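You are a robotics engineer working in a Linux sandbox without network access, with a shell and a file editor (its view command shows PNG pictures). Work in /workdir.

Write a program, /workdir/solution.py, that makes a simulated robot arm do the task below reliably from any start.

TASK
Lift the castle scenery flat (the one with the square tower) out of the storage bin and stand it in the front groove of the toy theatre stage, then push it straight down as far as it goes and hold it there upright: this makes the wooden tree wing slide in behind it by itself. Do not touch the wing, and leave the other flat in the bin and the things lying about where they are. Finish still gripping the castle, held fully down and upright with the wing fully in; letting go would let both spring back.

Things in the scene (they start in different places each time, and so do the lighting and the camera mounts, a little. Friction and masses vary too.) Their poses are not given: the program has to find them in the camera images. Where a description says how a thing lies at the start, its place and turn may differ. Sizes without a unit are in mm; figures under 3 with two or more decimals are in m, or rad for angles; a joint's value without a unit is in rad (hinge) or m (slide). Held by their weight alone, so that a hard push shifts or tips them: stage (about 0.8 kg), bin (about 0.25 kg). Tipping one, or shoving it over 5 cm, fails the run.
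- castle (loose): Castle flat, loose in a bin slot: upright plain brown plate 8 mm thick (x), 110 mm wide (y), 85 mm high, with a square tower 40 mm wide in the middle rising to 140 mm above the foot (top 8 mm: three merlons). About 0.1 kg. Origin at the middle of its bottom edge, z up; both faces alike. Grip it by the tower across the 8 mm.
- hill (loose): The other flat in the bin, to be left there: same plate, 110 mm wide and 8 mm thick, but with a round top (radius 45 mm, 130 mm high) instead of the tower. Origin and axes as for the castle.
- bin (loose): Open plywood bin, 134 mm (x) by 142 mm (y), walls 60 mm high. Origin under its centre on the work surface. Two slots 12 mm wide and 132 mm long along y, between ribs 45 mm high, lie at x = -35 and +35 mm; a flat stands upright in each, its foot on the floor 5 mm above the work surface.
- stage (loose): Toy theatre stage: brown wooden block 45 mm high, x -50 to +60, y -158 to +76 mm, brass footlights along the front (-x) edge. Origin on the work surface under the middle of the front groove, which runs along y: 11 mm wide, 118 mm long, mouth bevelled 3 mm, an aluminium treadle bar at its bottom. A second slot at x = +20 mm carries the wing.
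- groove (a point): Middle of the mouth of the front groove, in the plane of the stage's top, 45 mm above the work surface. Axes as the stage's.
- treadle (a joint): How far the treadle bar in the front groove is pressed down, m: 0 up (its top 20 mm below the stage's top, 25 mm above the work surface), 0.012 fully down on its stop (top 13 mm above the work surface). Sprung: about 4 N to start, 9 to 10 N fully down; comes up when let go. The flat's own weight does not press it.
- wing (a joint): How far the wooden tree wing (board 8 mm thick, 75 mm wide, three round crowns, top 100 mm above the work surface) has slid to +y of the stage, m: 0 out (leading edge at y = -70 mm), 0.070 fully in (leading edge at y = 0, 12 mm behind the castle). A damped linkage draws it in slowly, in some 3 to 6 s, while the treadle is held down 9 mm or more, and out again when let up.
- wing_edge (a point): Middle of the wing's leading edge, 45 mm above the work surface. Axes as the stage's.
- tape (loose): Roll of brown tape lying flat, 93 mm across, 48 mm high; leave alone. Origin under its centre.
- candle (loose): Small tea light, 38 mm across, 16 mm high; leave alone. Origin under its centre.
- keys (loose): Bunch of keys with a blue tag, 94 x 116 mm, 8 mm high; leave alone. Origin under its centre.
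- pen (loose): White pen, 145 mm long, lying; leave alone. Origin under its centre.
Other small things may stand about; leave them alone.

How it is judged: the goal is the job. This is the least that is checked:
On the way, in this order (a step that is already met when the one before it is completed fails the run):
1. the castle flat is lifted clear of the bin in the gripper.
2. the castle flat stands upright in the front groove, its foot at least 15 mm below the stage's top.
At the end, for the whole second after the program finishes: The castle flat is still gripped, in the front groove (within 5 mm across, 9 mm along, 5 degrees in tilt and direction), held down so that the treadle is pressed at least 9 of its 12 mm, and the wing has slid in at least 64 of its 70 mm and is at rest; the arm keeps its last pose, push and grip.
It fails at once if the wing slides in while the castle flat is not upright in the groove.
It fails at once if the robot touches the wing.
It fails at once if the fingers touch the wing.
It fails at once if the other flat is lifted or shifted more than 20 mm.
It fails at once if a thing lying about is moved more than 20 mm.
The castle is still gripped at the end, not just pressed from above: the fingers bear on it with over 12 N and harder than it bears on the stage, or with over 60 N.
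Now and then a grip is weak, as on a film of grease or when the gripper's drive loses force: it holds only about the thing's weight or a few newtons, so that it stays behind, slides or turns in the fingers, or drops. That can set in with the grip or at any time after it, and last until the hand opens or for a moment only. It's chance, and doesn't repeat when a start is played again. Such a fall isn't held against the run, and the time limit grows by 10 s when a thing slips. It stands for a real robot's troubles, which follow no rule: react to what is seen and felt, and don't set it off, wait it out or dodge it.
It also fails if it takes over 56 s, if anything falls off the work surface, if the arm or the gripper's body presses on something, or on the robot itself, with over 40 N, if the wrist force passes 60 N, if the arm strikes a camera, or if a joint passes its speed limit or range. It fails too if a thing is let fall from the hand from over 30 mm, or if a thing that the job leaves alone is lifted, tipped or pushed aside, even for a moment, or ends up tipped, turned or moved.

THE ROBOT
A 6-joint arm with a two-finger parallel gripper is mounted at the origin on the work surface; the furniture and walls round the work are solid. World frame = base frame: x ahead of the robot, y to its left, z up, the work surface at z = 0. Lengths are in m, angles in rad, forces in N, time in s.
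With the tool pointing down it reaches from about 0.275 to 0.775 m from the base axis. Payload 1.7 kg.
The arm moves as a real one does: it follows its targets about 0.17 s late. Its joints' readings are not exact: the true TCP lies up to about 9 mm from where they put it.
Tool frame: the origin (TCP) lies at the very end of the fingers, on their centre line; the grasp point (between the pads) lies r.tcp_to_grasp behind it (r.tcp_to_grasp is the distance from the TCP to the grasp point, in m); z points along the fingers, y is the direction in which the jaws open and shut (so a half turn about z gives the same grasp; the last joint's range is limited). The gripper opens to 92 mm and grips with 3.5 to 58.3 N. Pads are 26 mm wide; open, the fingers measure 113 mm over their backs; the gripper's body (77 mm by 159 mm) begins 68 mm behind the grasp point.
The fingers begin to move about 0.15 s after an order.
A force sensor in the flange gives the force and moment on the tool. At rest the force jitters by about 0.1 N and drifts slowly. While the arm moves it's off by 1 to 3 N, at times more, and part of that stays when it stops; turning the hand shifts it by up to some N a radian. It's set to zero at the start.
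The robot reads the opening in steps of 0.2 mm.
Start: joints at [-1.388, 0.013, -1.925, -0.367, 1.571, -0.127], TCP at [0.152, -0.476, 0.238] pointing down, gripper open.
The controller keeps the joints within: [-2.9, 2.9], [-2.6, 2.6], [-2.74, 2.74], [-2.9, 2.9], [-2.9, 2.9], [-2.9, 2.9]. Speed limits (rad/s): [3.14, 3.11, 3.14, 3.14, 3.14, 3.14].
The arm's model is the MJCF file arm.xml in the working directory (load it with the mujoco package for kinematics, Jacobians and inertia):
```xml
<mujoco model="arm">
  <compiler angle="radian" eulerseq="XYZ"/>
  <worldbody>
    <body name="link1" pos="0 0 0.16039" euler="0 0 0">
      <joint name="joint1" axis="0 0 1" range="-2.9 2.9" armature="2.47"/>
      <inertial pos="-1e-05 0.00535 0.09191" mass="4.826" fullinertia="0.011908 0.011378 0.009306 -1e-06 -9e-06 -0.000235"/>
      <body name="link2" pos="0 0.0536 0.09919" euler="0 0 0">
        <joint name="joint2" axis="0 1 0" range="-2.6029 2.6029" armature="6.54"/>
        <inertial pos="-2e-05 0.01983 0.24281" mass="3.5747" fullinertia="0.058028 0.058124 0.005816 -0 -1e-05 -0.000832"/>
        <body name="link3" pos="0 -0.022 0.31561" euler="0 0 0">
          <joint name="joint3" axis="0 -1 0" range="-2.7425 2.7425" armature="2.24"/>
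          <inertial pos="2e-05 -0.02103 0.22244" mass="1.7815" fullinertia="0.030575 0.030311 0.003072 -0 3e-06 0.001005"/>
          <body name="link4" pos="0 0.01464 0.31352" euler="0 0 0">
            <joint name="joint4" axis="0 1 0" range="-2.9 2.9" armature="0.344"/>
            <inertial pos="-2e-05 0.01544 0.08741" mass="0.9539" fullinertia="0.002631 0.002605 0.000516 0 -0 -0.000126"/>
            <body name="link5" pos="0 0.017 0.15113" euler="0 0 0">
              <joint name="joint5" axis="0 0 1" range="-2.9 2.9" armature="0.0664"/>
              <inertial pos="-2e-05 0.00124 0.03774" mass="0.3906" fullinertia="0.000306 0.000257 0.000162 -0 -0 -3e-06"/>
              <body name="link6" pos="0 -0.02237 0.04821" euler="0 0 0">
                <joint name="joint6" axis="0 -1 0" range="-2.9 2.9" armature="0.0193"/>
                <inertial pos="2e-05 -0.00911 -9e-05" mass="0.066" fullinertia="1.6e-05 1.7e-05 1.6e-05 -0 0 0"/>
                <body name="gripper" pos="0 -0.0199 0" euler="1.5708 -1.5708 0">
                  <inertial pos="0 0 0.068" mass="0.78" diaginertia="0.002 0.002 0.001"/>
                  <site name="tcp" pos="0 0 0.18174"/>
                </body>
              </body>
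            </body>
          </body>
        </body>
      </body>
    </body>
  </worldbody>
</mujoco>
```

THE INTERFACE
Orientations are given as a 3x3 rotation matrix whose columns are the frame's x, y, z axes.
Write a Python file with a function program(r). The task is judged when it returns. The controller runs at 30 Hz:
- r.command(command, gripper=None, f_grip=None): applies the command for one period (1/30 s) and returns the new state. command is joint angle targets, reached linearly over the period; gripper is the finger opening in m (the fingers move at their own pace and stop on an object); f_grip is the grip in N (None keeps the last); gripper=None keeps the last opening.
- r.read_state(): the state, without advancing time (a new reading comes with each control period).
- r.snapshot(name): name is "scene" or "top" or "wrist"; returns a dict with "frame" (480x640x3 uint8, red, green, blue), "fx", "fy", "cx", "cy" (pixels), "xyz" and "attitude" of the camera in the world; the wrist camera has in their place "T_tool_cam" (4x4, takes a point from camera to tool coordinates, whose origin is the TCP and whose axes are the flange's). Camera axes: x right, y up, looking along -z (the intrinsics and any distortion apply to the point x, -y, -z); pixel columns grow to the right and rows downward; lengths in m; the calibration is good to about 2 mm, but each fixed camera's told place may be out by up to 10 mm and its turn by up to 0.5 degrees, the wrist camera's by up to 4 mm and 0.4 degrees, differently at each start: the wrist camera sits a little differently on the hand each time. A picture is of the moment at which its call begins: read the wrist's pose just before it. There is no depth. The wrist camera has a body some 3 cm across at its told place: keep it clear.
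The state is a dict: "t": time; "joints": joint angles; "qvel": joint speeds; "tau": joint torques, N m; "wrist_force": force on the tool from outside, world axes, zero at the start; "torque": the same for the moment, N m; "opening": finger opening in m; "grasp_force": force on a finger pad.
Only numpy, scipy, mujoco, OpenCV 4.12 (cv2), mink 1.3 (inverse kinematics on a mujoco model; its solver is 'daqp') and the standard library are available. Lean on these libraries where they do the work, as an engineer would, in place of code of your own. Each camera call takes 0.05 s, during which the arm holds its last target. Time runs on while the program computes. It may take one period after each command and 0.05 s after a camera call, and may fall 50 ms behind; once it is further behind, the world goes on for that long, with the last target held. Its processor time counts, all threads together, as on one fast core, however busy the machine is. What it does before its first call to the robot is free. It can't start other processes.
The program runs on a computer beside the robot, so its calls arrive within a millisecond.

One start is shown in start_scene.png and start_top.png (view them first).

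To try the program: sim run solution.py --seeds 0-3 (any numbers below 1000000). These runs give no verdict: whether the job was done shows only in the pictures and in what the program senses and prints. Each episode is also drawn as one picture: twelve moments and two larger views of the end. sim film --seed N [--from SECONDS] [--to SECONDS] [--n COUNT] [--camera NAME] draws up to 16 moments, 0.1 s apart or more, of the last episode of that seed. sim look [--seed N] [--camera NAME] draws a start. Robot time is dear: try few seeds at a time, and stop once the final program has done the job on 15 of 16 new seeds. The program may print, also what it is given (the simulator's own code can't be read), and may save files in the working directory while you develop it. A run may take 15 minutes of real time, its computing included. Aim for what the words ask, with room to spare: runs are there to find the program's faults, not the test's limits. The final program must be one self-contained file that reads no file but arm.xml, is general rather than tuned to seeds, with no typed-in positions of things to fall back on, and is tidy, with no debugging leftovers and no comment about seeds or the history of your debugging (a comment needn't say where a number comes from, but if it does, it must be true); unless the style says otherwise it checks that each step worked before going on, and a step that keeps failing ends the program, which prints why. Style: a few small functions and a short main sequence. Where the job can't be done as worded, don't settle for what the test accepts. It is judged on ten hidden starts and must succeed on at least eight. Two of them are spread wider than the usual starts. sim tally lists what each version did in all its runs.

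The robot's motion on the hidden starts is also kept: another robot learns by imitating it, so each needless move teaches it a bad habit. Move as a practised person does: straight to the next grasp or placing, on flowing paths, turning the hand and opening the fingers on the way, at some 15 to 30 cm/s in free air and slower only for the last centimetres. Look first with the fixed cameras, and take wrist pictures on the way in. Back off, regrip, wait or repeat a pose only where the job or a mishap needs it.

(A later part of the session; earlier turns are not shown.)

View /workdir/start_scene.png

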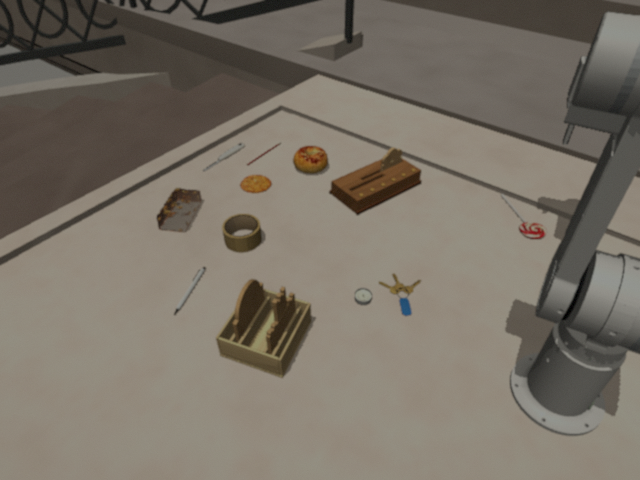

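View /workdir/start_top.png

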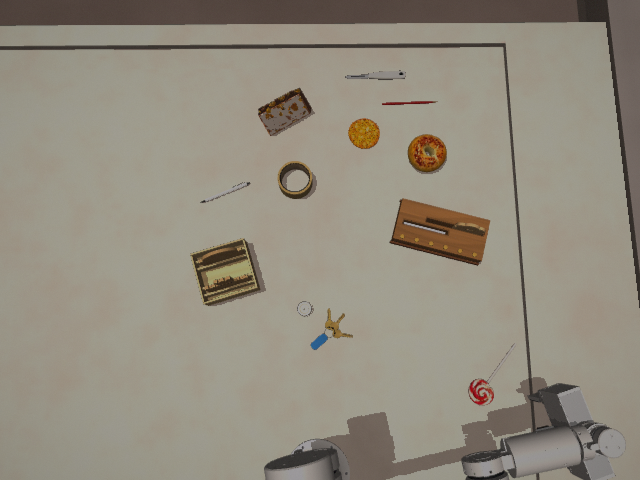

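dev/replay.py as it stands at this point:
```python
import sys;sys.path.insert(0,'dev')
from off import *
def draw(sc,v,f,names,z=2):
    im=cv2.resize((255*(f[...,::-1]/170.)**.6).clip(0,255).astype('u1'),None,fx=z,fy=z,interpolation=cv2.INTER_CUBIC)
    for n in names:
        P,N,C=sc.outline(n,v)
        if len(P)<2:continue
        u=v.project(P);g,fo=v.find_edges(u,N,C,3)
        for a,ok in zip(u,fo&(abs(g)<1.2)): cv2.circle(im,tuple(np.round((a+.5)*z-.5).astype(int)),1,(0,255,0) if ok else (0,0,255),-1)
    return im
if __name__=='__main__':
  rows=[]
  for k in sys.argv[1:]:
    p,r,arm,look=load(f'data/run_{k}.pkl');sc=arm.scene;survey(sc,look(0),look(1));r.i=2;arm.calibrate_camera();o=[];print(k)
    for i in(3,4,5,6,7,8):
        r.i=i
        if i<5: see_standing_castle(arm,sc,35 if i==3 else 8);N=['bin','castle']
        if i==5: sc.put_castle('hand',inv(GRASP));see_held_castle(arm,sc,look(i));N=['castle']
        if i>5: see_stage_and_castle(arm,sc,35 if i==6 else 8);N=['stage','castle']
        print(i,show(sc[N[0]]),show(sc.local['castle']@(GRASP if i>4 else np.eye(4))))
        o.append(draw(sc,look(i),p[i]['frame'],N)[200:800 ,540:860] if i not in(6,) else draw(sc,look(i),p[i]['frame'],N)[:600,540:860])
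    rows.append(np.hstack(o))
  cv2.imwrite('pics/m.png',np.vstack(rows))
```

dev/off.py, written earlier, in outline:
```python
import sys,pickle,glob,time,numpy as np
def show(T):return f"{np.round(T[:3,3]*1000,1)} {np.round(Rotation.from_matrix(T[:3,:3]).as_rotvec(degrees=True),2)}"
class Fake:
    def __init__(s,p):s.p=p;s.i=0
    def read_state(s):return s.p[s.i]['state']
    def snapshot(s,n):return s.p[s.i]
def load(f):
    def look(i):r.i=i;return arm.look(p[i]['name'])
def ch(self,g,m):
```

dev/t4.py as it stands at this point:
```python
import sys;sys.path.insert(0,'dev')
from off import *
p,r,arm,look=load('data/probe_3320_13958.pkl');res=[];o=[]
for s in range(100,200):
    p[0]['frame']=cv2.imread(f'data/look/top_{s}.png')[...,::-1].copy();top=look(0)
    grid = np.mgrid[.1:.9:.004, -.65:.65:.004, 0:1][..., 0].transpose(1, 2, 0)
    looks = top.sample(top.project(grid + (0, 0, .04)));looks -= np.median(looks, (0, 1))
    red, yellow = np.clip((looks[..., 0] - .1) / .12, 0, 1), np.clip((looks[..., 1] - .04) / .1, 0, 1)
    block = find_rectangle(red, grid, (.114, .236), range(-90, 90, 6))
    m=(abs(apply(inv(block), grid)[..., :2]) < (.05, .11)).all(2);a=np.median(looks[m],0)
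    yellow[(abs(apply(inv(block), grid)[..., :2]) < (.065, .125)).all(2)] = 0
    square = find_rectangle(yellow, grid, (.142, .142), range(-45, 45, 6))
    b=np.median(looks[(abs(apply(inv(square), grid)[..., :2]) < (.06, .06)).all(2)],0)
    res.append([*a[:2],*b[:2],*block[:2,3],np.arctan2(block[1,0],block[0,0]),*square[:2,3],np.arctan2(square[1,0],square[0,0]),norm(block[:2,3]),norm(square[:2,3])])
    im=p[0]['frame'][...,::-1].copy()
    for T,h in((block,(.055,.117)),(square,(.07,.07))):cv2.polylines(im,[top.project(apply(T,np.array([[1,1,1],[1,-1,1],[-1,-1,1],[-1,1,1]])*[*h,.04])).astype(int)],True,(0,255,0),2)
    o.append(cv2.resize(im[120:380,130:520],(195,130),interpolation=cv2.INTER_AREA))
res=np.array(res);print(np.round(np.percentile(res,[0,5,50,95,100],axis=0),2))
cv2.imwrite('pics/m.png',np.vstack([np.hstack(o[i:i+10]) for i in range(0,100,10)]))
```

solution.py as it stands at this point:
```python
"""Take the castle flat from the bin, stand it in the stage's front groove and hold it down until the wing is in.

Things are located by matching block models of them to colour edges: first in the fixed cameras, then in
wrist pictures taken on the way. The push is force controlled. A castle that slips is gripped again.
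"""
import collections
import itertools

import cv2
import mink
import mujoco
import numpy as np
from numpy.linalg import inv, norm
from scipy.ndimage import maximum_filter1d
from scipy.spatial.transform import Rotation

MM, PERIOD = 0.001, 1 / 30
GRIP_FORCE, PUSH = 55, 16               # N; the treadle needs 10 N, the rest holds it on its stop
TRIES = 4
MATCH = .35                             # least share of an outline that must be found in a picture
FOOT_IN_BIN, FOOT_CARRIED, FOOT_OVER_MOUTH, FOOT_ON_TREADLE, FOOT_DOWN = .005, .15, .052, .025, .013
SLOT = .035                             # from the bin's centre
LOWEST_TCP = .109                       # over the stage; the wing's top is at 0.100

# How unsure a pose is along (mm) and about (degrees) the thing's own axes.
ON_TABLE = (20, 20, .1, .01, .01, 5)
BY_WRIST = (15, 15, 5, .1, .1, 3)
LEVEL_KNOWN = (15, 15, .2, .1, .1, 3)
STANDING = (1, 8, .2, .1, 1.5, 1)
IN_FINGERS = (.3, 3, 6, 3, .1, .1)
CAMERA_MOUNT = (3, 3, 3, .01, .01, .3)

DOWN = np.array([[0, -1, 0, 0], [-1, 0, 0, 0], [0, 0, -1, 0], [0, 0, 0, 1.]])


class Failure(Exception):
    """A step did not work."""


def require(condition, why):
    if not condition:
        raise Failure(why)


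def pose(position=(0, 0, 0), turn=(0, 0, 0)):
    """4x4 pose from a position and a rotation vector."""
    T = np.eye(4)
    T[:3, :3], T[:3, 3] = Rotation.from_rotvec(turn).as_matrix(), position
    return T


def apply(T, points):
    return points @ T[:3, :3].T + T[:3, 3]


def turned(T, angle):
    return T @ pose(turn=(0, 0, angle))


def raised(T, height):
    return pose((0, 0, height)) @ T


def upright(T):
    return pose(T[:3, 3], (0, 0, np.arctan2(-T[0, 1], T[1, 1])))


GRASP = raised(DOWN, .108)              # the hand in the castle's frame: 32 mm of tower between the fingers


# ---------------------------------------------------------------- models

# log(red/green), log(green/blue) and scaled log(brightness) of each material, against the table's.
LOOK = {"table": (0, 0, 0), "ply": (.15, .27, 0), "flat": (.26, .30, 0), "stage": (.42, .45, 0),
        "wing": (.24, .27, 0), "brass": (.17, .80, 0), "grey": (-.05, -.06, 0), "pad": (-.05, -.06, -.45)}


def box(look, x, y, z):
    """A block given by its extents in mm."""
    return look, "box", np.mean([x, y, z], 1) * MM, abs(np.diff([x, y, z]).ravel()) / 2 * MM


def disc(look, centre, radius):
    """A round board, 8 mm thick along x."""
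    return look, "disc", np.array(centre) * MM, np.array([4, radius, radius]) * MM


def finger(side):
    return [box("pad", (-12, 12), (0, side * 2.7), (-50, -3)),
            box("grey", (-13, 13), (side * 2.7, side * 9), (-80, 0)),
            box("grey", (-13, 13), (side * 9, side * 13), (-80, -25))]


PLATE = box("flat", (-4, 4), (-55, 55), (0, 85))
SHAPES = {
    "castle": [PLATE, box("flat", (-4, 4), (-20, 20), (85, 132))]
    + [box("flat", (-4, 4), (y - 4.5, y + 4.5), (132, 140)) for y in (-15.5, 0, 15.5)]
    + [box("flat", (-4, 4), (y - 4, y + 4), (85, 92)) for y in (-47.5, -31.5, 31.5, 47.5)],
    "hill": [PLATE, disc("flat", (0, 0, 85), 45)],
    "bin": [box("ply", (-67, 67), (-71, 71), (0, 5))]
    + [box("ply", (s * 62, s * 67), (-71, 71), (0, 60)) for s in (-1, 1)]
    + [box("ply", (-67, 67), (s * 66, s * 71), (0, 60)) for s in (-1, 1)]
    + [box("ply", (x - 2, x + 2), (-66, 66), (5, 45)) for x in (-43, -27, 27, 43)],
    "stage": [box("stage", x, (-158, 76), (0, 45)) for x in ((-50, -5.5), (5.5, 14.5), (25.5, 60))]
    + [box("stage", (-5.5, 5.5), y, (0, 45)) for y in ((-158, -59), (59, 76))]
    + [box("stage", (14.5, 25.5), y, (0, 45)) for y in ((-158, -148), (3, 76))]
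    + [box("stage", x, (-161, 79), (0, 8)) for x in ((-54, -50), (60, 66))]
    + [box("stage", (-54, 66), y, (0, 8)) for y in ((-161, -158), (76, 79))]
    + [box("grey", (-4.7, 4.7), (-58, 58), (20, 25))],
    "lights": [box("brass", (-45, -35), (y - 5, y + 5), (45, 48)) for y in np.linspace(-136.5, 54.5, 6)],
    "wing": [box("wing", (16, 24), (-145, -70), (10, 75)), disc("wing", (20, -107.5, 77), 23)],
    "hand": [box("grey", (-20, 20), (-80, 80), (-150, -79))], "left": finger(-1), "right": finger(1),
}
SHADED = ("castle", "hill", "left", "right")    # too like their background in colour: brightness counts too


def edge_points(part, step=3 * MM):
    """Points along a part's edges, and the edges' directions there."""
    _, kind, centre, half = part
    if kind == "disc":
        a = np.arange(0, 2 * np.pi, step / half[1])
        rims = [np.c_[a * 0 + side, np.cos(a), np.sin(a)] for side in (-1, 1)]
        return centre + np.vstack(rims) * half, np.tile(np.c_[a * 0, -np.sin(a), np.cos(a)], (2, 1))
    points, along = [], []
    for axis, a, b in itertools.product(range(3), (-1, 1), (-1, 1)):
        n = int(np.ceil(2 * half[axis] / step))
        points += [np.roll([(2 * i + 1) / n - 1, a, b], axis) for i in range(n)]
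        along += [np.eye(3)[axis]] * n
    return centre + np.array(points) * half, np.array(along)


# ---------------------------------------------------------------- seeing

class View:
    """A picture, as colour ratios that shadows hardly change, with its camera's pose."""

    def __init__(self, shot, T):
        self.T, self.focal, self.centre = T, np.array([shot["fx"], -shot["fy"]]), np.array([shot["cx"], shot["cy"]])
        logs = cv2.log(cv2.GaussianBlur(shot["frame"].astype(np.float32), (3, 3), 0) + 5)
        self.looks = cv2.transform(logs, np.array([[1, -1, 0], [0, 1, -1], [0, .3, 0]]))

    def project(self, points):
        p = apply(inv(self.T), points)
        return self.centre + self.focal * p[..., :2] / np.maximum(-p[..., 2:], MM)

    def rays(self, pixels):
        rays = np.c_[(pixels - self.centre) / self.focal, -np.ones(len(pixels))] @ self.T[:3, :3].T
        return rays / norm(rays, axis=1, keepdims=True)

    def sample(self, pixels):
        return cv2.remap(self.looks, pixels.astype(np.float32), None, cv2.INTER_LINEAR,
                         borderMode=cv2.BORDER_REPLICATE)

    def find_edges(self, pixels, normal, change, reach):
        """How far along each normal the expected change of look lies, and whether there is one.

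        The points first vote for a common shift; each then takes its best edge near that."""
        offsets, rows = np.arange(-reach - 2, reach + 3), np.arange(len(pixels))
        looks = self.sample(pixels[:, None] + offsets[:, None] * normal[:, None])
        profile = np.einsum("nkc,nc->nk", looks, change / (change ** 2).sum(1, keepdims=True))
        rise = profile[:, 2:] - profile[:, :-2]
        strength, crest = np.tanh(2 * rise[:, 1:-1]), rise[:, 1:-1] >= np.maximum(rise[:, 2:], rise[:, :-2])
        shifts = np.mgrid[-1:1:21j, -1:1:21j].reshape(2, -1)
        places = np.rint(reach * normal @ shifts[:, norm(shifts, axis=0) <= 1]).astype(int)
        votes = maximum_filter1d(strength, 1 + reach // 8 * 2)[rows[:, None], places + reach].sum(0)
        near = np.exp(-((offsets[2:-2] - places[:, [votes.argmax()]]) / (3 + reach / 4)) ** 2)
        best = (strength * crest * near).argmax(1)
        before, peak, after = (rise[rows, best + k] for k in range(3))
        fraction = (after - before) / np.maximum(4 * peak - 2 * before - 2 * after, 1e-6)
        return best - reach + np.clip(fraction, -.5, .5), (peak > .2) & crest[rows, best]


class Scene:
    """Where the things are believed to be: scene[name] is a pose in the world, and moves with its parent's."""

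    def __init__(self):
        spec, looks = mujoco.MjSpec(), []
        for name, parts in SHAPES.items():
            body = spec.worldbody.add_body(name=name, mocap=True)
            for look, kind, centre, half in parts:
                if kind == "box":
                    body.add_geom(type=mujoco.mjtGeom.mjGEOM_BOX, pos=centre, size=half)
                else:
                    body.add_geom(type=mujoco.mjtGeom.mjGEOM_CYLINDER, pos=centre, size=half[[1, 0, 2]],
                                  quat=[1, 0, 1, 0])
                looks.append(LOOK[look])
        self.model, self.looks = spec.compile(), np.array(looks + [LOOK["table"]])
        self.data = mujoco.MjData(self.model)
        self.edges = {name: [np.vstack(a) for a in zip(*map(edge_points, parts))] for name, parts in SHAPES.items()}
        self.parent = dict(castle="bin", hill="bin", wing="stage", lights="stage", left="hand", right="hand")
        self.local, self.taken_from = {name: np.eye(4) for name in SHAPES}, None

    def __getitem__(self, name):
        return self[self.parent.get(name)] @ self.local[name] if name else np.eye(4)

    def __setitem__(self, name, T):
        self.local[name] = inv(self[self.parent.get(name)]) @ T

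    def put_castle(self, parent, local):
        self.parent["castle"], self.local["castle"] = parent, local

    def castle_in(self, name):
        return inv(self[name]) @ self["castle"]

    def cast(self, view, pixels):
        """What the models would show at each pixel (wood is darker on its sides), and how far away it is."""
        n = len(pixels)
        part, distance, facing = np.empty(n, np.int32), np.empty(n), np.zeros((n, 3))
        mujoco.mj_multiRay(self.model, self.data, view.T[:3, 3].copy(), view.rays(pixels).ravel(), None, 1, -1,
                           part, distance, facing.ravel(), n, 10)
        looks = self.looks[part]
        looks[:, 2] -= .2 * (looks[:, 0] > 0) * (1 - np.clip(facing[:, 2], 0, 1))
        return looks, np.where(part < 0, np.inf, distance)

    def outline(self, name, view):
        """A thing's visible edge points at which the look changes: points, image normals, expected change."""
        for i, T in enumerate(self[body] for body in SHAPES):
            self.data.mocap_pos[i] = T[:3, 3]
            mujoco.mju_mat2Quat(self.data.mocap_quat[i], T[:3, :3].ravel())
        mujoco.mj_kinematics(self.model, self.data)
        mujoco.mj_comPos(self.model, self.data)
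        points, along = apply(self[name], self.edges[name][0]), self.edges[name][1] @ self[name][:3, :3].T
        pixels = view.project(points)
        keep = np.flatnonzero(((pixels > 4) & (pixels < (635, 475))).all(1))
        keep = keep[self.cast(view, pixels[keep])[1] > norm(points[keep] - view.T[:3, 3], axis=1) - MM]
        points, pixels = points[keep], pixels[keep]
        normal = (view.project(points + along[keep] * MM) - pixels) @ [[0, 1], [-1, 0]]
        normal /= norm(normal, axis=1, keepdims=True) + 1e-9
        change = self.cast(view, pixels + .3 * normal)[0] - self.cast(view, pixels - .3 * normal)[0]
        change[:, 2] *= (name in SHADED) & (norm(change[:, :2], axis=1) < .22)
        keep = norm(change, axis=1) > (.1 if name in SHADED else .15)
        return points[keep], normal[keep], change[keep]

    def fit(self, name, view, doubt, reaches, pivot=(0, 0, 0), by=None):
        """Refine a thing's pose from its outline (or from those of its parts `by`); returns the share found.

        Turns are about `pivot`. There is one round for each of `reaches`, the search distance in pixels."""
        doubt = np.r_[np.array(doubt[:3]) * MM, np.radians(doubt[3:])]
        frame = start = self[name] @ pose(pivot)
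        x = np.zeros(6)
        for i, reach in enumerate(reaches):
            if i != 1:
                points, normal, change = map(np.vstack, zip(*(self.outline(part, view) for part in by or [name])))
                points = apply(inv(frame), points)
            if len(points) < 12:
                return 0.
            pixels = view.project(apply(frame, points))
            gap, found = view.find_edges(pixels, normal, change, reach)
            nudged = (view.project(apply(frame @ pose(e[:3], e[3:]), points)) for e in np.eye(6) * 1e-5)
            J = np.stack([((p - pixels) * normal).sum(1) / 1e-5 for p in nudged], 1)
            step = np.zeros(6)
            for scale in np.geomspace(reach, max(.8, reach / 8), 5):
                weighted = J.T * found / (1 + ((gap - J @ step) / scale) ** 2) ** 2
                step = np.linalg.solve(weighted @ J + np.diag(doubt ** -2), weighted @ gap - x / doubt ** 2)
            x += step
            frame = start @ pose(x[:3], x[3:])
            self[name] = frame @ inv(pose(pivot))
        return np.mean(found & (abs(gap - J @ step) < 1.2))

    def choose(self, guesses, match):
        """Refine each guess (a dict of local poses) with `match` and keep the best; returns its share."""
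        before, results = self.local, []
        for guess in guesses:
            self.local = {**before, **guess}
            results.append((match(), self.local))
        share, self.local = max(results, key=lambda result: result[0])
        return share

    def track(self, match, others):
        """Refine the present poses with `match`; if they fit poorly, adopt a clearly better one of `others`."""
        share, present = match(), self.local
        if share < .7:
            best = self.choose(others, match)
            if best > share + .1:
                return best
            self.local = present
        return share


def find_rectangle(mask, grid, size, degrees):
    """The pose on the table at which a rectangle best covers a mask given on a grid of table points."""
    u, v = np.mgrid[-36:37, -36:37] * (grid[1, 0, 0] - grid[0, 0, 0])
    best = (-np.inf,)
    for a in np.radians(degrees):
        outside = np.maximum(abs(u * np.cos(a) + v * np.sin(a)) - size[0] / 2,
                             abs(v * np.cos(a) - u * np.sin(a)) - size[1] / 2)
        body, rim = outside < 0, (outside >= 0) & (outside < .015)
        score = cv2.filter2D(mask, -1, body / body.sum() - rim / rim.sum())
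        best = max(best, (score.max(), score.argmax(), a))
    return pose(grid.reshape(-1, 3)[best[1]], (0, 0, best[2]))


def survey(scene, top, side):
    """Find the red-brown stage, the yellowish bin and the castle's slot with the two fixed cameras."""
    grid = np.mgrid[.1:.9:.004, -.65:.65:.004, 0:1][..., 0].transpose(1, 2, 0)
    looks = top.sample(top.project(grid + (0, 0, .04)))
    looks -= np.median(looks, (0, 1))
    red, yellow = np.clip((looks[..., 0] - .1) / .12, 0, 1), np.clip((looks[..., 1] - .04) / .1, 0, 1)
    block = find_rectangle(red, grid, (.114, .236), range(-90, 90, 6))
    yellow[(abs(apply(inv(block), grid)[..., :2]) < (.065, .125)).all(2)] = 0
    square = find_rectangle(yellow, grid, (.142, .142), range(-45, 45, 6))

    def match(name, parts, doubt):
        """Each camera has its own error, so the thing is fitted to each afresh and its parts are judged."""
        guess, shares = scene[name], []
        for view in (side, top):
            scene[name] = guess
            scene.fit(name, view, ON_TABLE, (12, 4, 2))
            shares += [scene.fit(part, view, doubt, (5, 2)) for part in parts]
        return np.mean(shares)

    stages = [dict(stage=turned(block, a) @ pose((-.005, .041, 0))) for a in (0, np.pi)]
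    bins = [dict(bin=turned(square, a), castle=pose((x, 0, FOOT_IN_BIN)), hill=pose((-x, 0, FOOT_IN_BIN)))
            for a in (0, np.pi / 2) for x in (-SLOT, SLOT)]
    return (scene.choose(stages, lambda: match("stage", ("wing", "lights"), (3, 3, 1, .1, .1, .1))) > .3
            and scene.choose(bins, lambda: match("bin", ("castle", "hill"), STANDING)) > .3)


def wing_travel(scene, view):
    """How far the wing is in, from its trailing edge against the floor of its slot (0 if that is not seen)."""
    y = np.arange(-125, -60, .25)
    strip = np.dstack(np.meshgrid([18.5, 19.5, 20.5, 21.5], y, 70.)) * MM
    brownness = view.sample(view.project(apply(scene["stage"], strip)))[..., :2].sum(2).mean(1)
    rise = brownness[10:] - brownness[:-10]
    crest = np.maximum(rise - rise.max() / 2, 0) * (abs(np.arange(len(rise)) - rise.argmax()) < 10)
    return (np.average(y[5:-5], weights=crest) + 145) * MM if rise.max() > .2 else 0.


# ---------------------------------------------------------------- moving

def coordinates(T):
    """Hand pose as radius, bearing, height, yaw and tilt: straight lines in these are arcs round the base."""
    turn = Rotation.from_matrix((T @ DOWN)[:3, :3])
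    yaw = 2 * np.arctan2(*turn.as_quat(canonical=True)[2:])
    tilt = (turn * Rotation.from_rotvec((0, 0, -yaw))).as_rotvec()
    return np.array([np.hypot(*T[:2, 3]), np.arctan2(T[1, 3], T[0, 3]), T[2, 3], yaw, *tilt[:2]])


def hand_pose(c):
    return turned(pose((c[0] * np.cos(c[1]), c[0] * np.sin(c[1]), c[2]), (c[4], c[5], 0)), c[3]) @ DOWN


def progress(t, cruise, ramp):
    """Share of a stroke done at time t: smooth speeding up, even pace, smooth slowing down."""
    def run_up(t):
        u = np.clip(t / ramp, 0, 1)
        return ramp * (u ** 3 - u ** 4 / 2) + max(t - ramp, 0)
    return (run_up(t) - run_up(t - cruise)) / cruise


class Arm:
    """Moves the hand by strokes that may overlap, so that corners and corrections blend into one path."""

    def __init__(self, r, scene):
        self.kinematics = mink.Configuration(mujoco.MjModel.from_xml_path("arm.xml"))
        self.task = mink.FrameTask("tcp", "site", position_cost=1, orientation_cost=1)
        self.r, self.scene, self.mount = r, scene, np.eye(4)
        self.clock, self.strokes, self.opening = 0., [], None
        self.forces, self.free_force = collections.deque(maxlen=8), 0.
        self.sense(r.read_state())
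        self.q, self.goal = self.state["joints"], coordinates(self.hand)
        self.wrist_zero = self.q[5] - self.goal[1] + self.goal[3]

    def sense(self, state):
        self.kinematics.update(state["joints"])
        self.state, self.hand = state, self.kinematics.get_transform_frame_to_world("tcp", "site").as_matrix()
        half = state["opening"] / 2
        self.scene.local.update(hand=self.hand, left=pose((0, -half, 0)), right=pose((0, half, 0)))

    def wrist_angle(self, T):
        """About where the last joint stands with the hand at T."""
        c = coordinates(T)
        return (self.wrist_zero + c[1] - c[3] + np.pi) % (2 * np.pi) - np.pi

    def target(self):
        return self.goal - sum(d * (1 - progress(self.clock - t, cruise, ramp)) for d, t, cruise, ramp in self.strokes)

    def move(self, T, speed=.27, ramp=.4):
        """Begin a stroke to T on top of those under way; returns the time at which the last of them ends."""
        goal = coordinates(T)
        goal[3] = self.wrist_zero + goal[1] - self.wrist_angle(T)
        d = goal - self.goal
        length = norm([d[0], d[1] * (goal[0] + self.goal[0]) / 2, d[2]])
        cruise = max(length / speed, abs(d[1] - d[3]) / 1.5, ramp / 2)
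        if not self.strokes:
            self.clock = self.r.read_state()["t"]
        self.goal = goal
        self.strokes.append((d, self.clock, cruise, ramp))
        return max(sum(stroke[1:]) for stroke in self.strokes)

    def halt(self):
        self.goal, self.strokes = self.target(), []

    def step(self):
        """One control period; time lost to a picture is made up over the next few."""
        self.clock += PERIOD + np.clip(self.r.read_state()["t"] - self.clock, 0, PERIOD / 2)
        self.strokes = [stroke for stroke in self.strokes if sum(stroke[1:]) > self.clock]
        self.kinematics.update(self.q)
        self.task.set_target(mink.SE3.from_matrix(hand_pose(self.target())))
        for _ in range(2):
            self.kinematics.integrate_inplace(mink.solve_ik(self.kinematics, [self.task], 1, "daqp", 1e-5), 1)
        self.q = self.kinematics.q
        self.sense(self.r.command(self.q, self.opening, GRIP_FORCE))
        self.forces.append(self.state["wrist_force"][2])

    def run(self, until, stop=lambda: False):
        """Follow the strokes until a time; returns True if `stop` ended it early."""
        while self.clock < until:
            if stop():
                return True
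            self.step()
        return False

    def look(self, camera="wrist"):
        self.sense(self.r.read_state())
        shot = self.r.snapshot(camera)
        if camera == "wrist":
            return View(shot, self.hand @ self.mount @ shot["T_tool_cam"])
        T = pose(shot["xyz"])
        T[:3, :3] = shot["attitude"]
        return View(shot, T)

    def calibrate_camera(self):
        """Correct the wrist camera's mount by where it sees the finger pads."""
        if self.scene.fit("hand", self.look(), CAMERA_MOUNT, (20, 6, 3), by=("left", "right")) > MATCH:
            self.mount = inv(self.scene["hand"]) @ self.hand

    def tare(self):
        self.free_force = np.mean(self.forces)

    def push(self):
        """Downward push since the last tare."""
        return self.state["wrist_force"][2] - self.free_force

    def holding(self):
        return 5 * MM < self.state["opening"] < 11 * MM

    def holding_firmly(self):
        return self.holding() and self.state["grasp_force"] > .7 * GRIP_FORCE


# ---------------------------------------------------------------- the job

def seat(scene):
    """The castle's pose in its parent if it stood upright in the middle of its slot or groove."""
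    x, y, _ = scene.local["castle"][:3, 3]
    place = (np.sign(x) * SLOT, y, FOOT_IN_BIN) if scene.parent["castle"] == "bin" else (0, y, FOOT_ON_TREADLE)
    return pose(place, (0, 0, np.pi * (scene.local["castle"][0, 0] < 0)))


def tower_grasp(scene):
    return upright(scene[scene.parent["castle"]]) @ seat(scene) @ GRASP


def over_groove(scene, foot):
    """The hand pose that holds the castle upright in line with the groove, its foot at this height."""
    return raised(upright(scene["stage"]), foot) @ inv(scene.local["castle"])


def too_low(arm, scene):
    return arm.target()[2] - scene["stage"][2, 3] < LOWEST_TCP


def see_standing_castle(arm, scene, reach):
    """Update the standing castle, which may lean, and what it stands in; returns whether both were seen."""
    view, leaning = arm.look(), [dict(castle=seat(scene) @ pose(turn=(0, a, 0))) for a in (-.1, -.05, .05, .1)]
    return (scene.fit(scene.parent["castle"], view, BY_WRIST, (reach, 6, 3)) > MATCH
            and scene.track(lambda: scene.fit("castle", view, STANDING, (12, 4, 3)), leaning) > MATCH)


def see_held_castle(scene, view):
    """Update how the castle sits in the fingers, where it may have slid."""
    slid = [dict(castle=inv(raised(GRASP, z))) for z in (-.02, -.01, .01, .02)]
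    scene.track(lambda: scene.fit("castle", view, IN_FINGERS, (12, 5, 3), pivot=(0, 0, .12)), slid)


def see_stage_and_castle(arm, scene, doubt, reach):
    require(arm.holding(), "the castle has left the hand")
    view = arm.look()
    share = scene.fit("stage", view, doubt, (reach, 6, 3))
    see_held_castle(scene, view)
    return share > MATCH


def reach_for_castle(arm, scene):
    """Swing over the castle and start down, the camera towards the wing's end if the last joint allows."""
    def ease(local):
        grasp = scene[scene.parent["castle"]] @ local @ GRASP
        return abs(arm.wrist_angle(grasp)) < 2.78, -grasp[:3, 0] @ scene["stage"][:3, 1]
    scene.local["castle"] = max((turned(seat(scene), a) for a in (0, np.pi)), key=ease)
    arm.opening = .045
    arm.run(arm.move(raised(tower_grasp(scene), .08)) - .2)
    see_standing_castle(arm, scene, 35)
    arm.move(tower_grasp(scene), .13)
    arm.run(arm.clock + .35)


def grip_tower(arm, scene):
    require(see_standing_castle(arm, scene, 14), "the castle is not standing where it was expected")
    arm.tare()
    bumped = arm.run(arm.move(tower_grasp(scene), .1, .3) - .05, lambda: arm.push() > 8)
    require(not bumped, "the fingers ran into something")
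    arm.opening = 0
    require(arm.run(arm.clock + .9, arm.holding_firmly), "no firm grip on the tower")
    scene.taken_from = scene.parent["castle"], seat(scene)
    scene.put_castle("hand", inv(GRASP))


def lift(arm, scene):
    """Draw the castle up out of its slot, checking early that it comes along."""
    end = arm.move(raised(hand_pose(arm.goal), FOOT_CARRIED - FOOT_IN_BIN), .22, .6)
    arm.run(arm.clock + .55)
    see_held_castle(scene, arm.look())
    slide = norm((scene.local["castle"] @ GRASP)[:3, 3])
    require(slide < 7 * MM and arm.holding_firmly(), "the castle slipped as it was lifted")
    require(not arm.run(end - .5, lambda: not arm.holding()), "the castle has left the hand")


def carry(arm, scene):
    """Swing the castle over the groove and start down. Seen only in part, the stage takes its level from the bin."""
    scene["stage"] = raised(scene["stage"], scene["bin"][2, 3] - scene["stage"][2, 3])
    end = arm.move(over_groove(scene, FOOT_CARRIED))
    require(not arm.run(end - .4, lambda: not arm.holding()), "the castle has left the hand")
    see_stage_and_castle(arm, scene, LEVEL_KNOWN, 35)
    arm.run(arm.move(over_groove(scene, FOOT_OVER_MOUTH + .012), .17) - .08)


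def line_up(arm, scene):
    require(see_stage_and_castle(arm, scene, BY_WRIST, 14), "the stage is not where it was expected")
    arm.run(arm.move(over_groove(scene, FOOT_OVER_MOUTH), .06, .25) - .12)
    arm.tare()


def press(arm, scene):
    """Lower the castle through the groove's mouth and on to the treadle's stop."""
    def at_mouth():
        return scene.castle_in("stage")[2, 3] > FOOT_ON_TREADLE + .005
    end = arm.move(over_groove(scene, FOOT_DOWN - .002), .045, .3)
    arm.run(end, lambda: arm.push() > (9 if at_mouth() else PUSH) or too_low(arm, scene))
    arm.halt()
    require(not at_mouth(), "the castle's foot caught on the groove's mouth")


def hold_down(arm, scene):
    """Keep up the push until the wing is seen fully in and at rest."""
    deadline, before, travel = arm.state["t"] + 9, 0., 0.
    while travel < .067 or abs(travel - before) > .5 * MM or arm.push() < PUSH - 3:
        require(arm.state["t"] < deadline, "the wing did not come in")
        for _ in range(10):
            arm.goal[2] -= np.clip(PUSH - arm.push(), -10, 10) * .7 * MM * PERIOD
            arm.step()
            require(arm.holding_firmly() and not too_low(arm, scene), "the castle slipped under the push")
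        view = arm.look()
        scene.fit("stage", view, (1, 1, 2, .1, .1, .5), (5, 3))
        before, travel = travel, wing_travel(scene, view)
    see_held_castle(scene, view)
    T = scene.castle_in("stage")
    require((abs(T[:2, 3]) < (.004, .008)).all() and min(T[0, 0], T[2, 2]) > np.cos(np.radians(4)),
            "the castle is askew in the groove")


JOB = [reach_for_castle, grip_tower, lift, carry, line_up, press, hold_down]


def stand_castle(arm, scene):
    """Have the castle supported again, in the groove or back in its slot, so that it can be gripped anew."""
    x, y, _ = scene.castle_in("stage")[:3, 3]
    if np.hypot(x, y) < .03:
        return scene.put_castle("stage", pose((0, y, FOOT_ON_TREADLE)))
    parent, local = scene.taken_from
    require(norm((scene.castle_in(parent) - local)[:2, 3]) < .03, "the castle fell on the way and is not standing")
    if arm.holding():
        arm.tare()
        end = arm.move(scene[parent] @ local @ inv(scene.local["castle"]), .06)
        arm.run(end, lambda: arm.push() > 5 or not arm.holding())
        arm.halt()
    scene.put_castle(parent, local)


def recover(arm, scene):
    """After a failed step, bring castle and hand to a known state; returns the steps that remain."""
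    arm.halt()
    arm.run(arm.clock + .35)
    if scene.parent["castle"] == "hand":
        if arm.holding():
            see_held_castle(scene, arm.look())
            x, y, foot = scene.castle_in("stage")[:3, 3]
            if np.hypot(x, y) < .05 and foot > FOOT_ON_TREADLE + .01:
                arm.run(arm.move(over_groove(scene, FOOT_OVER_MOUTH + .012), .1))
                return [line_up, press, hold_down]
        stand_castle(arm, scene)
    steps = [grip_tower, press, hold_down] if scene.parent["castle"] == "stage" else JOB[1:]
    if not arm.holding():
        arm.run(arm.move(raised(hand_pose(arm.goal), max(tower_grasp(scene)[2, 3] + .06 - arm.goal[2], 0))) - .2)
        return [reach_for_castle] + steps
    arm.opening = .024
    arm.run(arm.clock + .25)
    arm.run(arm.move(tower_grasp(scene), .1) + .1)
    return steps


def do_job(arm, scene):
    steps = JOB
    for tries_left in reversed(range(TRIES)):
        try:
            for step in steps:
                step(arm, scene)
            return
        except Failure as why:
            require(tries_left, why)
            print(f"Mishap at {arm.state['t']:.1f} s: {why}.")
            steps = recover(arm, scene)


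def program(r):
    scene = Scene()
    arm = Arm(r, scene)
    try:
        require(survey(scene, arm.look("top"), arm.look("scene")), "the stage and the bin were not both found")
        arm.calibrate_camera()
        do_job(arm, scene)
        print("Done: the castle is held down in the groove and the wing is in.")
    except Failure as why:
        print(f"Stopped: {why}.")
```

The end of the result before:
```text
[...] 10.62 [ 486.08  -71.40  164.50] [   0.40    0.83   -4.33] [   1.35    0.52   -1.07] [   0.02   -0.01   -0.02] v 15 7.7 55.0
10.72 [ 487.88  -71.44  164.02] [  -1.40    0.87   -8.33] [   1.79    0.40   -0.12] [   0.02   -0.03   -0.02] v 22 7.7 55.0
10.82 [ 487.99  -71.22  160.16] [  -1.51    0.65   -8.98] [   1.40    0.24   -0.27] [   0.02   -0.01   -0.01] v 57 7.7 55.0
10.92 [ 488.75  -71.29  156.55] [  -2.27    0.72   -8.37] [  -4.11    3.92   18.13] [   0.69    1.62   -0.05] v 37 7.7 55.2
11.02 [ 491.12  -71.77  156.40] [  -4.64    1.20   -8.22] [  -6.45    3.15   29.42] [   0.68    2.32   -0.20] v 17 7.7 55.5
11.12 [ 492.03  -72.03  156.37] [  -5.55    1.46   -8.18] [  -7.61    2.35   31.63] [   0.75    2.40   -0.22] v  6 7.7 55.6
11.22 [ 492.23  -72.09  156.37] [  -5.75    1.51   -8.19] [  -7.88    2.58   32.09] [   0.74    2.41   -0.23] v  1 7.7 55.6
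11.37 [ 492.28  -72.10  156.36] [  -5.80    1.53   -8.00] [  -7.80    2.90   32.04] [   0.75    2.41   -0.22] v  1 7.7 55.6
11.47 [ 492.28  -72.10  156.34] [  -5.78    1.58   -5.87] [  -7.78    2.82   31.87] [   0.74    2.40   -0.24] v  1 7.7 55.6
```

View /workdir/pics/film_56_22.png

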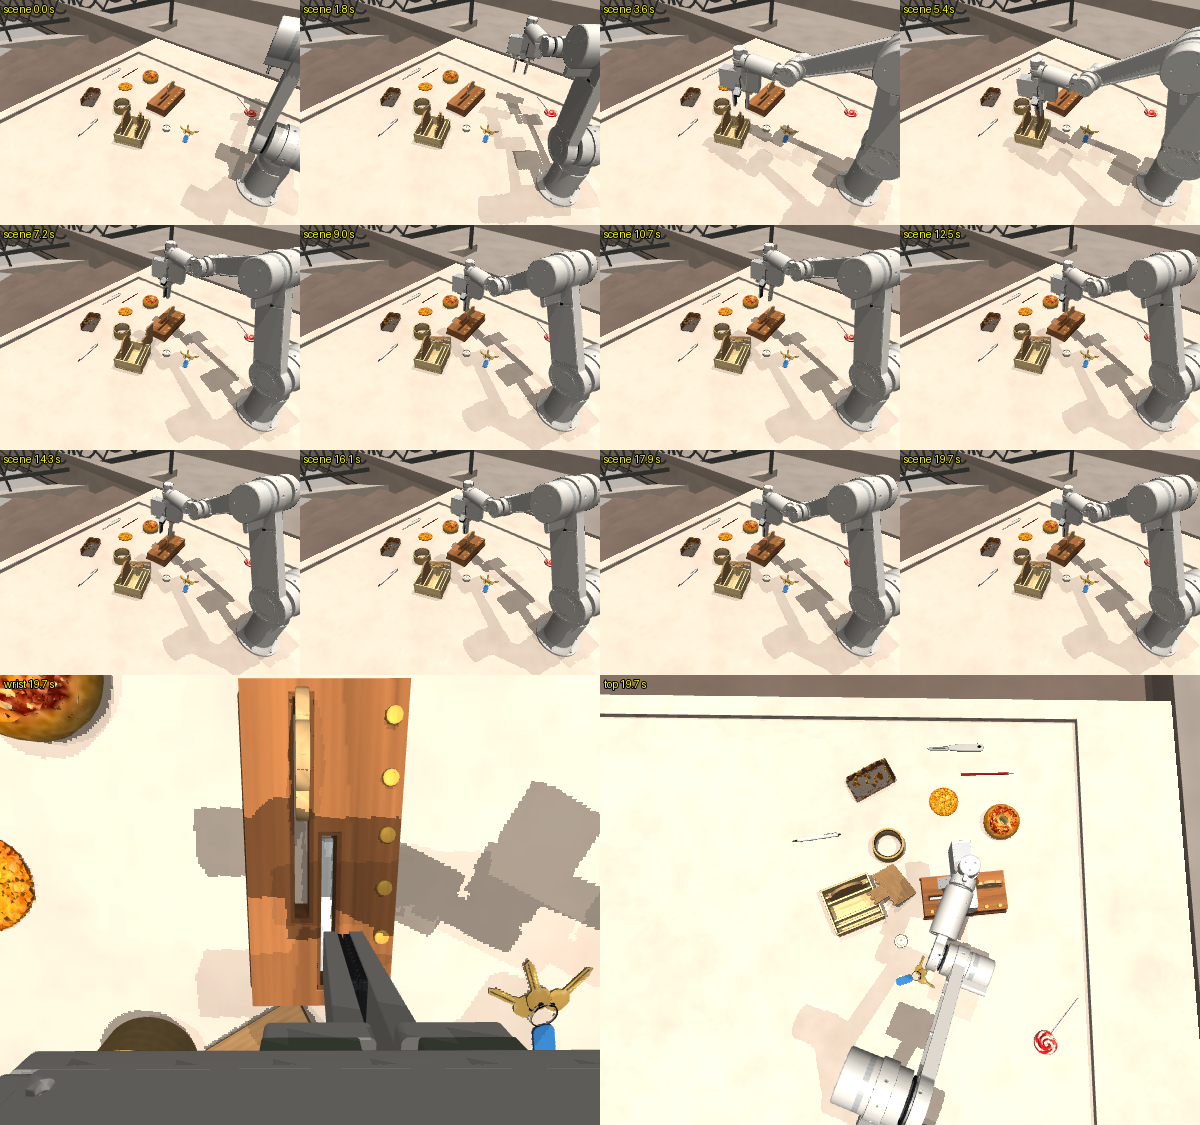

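```bash
cd /workdir; cat > dev/t6.py <<'E'
import sys;sys.path.insert(0,'dev')
from replay import *
for f in sorted(glob.glob('data/run*')):
    d=pickle.load(open(f,'rb'));p,r,arm,look=load(f);log=d[1]
    Z=[];F=[];X=[]
    for q,s,g in log:arm.sense(s);Z.append(arm.hand[2,3]);F.append(np.r_[s['wrist_force']@arm.hand[:3,:3],s['torque']@arm.hand[:3,:3]]);X.append(arm.hand[:3,3].copy())
    Z=np.array(Z);F=np.array(F);i=np.flatnonzero(Z>Z[-1]+.036)[-1];j=np.flatnonzero(Z>Z[-1]+.0165)[-1]
    D=F[i:j]-F[i-4:i].mean(0);print(f,'mouth',np.round(abs(D).max(0),2),'end',np.round(F[-1]-F[i-4:i].mean(0),2))
p,r,arm,look=load('data/run_3503_14004.pkl');print([q['tag'] for q in p])
cv2.imwrite('pics/m.png',np.hstack([cv2.resize(p[i]['frame'][90:330,280:400,::-1],None,fx=3.2,fy=3.2,interpolation=cv2.INTER_CUBIC) for i in(7,8,9,10,11)])*1)
E
python dev/t6.py
```

View /workdir/pics/m.png

```text
data/run_3131_13757.pkl mouth [0.75 1.38 0.75 0.02 0.02 0.02] end [  0.58   4.91 -16.2   -1.27   0.21   0.08]
data/run_3190_13908.pkl mouth [0.89 0.95 2.6  0.15 0.07 0.05] end [ -3.35   4.55 -17.22  -1.21  -0.83   0.11]
data/run_3201_13980.pkl mouth [1.32 0.51 0.98 0.06 0.08 0.04] end [ -0.69   4.12 -15.28  -1.37  -0.25   0.06]
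data/run_3244_13908.pkl mouth [0.7  0.95 1.04 0.03 0.03 0.02] end [ -2.64   4.69 -16.69  -1.    -0.51   0.14]
data/run_3261_14017.pkl mouth [0.88 0.95 1.68 0.03 0.03 0.04] end [ -0.61   4.79 -14.54  -1.29  -0.18   0.1 ]
data/run_3264_14004.pkl mouth [1.01 1.25 0.93 0.02 0.01 0.04] end [ -0.12   4.28 -16.6   -1.5    0.03   0.04]
data/run_3312_14053.pkl mouth [0.79 0.93 1.57 0.02 0.01 0.02] end [ -0.8    4.16 -15.85  -1.5   -0.06   0.01]
data/run_3337_14090.pkl mouth [0.94 1.23 0.67 0.03 0.03 0.01] end [ -3.34   5.95 -17.17  -1.53  -0.68   0.17]
data/run_3404_13779.pkl mouth [0.96 1.11 0.92 0.01 0.02 0.03] end [ -2.27   3.1  -15.39  -1.03  -0.76   0.04]
data/run_3414_13719.pkl mouth [0.64 0.88 0.91 0.01 0.02 0.02] end [ -3.58   2.8  -15.93  -1.    -0.83   0.05]
data/run_3418_13697.pkl mouth [1.23 0.64 1.1  0.01 0.03 0.01] end [ -2.11   4.24 -14.88  -1.42  -0.42   0.08]
data/run_3426_14110.pkl mouth [0.99 1.07 1.66 0.02 0.04 0.05] end [ -1.39   5.79 -15.61  -1.57  -0.23   0.02]
data/run_3434_14085.pkl mouth [0.73 1.54 1.48 0.02 0.02 0.03] end [-0.76 -0.19  0.87 -0.   -0.01 -0.01]
data/run_3444_13668.pkl mouth [1.44 1.95 0.74 0.02 0.03 0.01] end [  1.77   3.98 -16.68  -1.18   0.04   0.1 ]
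data/run_3452_13846.pkl mouth [0.88 0.92 1.46 0.02 0.03 0.02] end [ -0.7    4.75 -15.16  -1.38  -0.38   0.16]
data/run_3460_13994.pkl mouth [0.94 0.81 1.3  0.02 0.02 0.02] end [ -3.12   4.1  -14.84  -1.1   -0.63   0.08]
data/run_3466_13796.pkl mouth [1.39 0.87 0.86 0.03 0.04 0.01] end [ -1.32   4.67 -15.04  -1.24  -0.22   0.1 ]
data/run_3503_14004.pkl mouth [1.29 1.27 0.71 0.01 0.01 0.01] end [ -2.2    4.08 -14.86  -1.14  -0.26   0.13]
['t0.0', 's0.1', 'w0.4', 'w3.5', 'w3.9', 'w5.4', 'w6.5', 'w7.3', 'w9.2', 'w9.9', 'w11.2', 'w12.0', 'w13.9', 'w14.3', 'w14.7', 'w15.1', 'w15.4', 'w15.8', 'w16.2', 'w16.6', 'w17.0']
```

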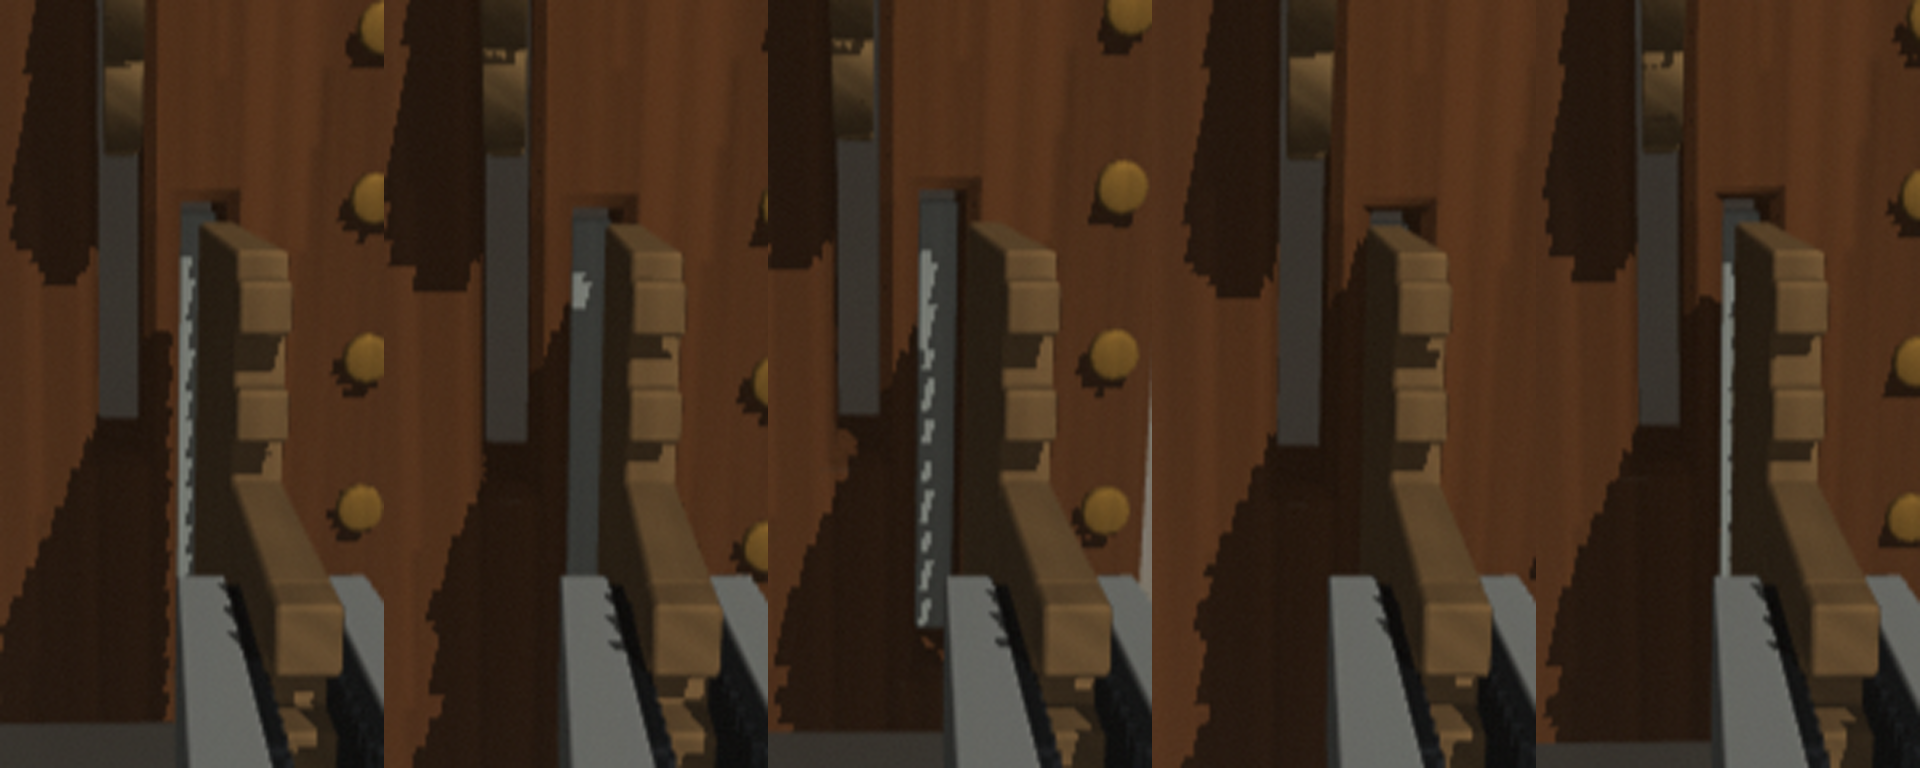

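```bash
cd /workdir; python - <<'E'
s=open('solution.py').read()
def rep(a,b):
    global s
    assert s.count(a)==1,a
    s=s.replace(a,b)
i=s.index('def lift');j=s.index('def press')
s=s[:i]+'''def lift(arm, scene):
    """Draw the castle up out of its slot, checking by feel and by sight that it comes along."""
    end = arm.move(raised(hand_pose(arm.goal), FOOT_CARRIED - FOOT_IN_BIN), .22, .6)
    require(not arm.run(arm.clock + .55, arm.grip_weak), "the grip gave way")
    see_held_castle(scene, arm.look())
    require(norm((scene.local["castle"] @ GRASP)[:3, 3]) < 7 * MM, "the castle slipped as it was lifted")
    require(not arm.run(end - .5, arm.grip_weak), "the grip gave way")


def carry(arm, scene):
    """Swing the castle over the groove and start down. Seen only in part, the stage takes its level from the bin."""
    scene["stage"] = raised(scene["stage"], scene["bin"][2, 3] - scene["stage"][2, 3])
    end = arm.move(over_groove(scene, FOOT_CARRIED))
    arm.run(end - .4, lambda: not arm.holding())
    require(see_stage_and_castle(arm, scene, LEVEL_KNOWN, 35), "the stage is not where it was expected")
    arm.run(arm.move(over_groove(scene, FOOT_HOVERING), .17) - .08)


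def line_up(arm, scene):
    """Bring the foot to just over the groove's mouth; a large correction is checked by another look."""
    for _ in range(3):
        require(see_stage_and_castle(arm, scene, BY_WRIST, 20), "the stage is not where it was expected")
        if norm((over_groove(scene, FOOT_HOVERING) - hand_pose(arm.goal))[:2, 3]) < 5 * MM:
            arm.run(arm.move(over_groove(scene, FOOT_OVER_MOUTH), .06, .25) - .12)
            return arm.tare()
        arm.run(arm.move(over_groove(scene, FOOT_HOVERING)) + .15)
    raise Failure("the castle could not be lined up with the groove")


'''+s[j:]
rep('''FOOT_IN_BIN, FOOT_CARRIED, FOOT_OVER_MOUTH, FOOT_ON_TREADLE, FOOT_DOWN = .005, .15, .052, .025, .013
''','''FOOT_IN_BIN, FOOT_CARRIED, FOOT_HOVERING = .005, .15, .064      # heights of the castle's foot
FOOT_OVER_MOUTH, FOOT_ON_TREADLE, FOOT_DOWN = .052, .025, .013
''')
rep('''    def holding_firmly(self):
        return self.holding() and self.state["grasp_force"] > .7 * GRIP_FORCE''','''    def grip_weak(self):
        return not self.holding() or self.state["grasp_force"] < .7 * GRIP_FORCE''')
rep('arm.run(arm.clock + .9, arm.holding_firmly)','arm.run(arm.clock + .9, lambda: not arm.grip_weak())')
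rep('require(arm.holding_firmly() and not too_low(arm, scene),','require(not (arm.grip_weak() or too_low(arm, scene)),')
rep('''    arm.halt()
    arm.run(arm.clock + .35)
''','''    arm.halt()
    arm.goal[2] = max(arm.goal[2], arm.hand[2, 3])      # takes off any push
    arm.run(arm.clock + .35)
''')
rep('''            if np.hypot(x, y) < .05 and foot > FOOT_ON_TREADLE + .01:
                arm.run(arm.move(over_groove(scene, FOOT_OVER_MOUTH + .012), .1))
''','''            if np.hypot(x, y) < .1 and foot > FOOT_ON_TREADLE + .01:
                arm.run(arm.move(over_groove(scene, max(foot, FOOT_HOVERING)), .1) + .1)
''')
rep('''    arm.opening = .024
    arm.run(arm.clock + .25)
''','''    arm.opening = .03
    arm.run(arm.clock + .15)
''')
rep('''        if norm((over_groove(scene, FOOT_HOVERING) - hand_pose(arm.goal))[:2, 3]) < 5 * MM:''','''        correction = (over_groove(scene, FOOT_HOVERING) - hand_pose(arm.goal))[:3, 3]
        if (abs(correction) < (.005, .006, .012)).all():''')
open('solution.py','w').write(s)
s=open('dev/meddle.py').read()
i=s.index("        hf = Arm");j=s.index('def _miss')
s=s[:i]+'''        gw = Arm.grip_weak
        Arm.grip_weak = lambda s: not s.holding() if st['t0'] is not None and (not st['done'] or s.state['t'] < st['t1'] + .2) and s.state['t'] > st['t0'] else gw(s)

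'''+s[j:]+'''
def _flip():
    wa = Arm.wrist_angle; rf = reach_for_castle
    import inspect
    src = """SRC"""
'''.split('def _flip')[0]
open('dev/meddle.py','w').write(s)
E
. dev/mk.sh
mk "_inject('lift','drive',.7)" 23
mk "_miss(-.008)" 20
mk "_inject('hold_down','drive',2.)" 25
mk "_inject('carry','open',.7,.25)" 22
sed 's/< 2.78/< 1.9/' solution.py > dev/run.py; cat dev/wrap.py >> dev/run.py; sim run dev/run.py --seeds 21
python - <<'E'
import sys;sys.path.insert(0,'dev')
from off import *
p,r,arm,look=load('data/probe_3320_13958.pkl')
r.command=lambda q,g,f:dict(p[0]['state'],joints=q)
for R,z in((.3,.11),(.7,.265),(.75,.265),(.78,.265),(.8,.265)):
    T=pose((R,0,z))@DOWN;arm.run(arm.move(T)+.2);print(R,np.round(arm.hand[:3,3],4),np.round(arm.q,2))
E
```

```text
== _inject('lift','drive',.7)
seed 23: ran (21.59 s, 0.29 s of it while the program computed)
  peaks (forces smoothed over 0.04 s; joint_speed as a share of its limit): {'wrist_N': 17.71, 'joint_speed': 0.23}
  printed:
    Mishap at 6.1 s: the grip gave way.
    Mishap at 9.8 s: the grip gave way.
    Done: the castle is held down in the groove and the wing is in.
    end t 20.3 Fz 16.2 grasp 55.3 open 7.7 wing [68.1 69.9 69.9]
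    shares h0.81 b0.98 c0.90 b1.00 c0.88 c0.92 c0.91 b0.88 c0.78 c0.91 b1.00 c0.85
    key 3264_14004
seed 23 drawn, picture: /workdir/pics/film_58_23.png
== _miss(-.008)
seed 20: ran (17.14 s, 0.34 s of it while the program computed)
  peaks (forces smoothed over 0.04 s; joint_speed as a share of its limit): {'wrist_N': 27.87, 'joint_speed': 0.26}
  printed:
    Mishap at 8.8 s: the castle's foot caught on the groove's mouth.
    Done: the castle is held down in the groove and the wing is in.
    end t 15.8 Fz 14.2 grasp 55.1 open 7.7 wing [68.6 70.6 70.6]
    shares h0.83 b0.98 c0.79 b0.99 c0.74 c0.55 c0.28 c0.58 c0.54 c0.43 s0.96 c0.75
    key 3503_14004
seed 20 drawn, picture: /workdir/pics/film_59_20.png
== _inject('hold_down','drive',2.)
seed 25: ran (17.78 s, 0.25 s of it while the program computed)
  peaks (forces smoothed over 0.04 s; joint_speed as a share of its limit): {'wrist_N': 16.35, 'joint_speed': 0.24}
  printed:
    Mishap at 11.2 s: the castle slipped under the push.
    Done: the castle is held down in the groove and the wing is in.
    end t 16.5 Fz 16.5 grasp 55.0 open 7.7 wing [67.6 70.3 70.3]
    shares h0.74 b0.98 c0.87 b0.99 c0.78 c0.68 c0.64 c0.66 c0.67 c0.67 s0.97 c0.90
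    key 3244_13908
seed 25 drawn, picture: /workdir/pics/film_60_25.png
== _inject('carry','open',.7,.25)
seed 22: ran (17.85 s, 0.27 s of it while the program computed)
  peaks (forces smoothed over 0.04 s; joint_speed as a share of its limit): {'wrist_N': 5.82, 'joint_speed': 0.25}
  printed:
    Mishap at 7.4 s: the castle has left the hand.
    Mishap at 10.4 s: no firm grip on the tower.
    Mishap at 13.5 s: no firm grip on the tower.
    Stopped: no firm grip on the tower.
    end t 16.6 Fz -0.2 grasp 0.0 open 0.5 wing []
    shares h0.81 b1.00 c0.84 b1.00 c0.93 c0.96 s0.94 c0.17 c0.08 c0.14 c0.15 c0.14
    key 3434_14085
seed 22 drawn, picture: /workdir/pics/film_61_22.png
seed 21: ran (17.41 s, 0.29 s of it while the program computed)
  peaks (forces smoothed over 0.04 s; joint_speed as a share of its limit): {'wrist_N': 15.78, 'joint_speed': 0.47}
  printed:
    Mishap at 5.4 s: the grip gave way.
    Done: the castle is held down in the groove and the wing is in.
    end t 16.1 Fz 15.1 grasp 55.2 open 7.7 wing [69.1 70.6 70.6]
    shares h0.83 b0.97 c0.82 b0.99 c0.95 c0.95 b0.97 c0.85 c0.94 s0.97 c0.84 s0.94
    key 3426_14110
seed 21 drawn, picture: /workdir/pics/film_62_21.png
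1 run
0.3 [0.3035 0.     0.1127] [-0.21 -0.45 -2.74 -0.72  1.57  1.36]
0.7 [ 0.7   -0.     0.265] [-0.09  0.63 -1.03 -0.08  1.57  1.48]
0.75 [0.75  0.    0.265] [-0.08  0.84 -0.67  0.06  1.57  1.49]
0.78 [0.78  0.    0.265] [-0.08  1.04 -0.3   0.23  1.57  1.49]
0.8 [0.762  0.0031 0.2508] [-0.08  0.9  -0.61  0.06  1.57  1.49]
```

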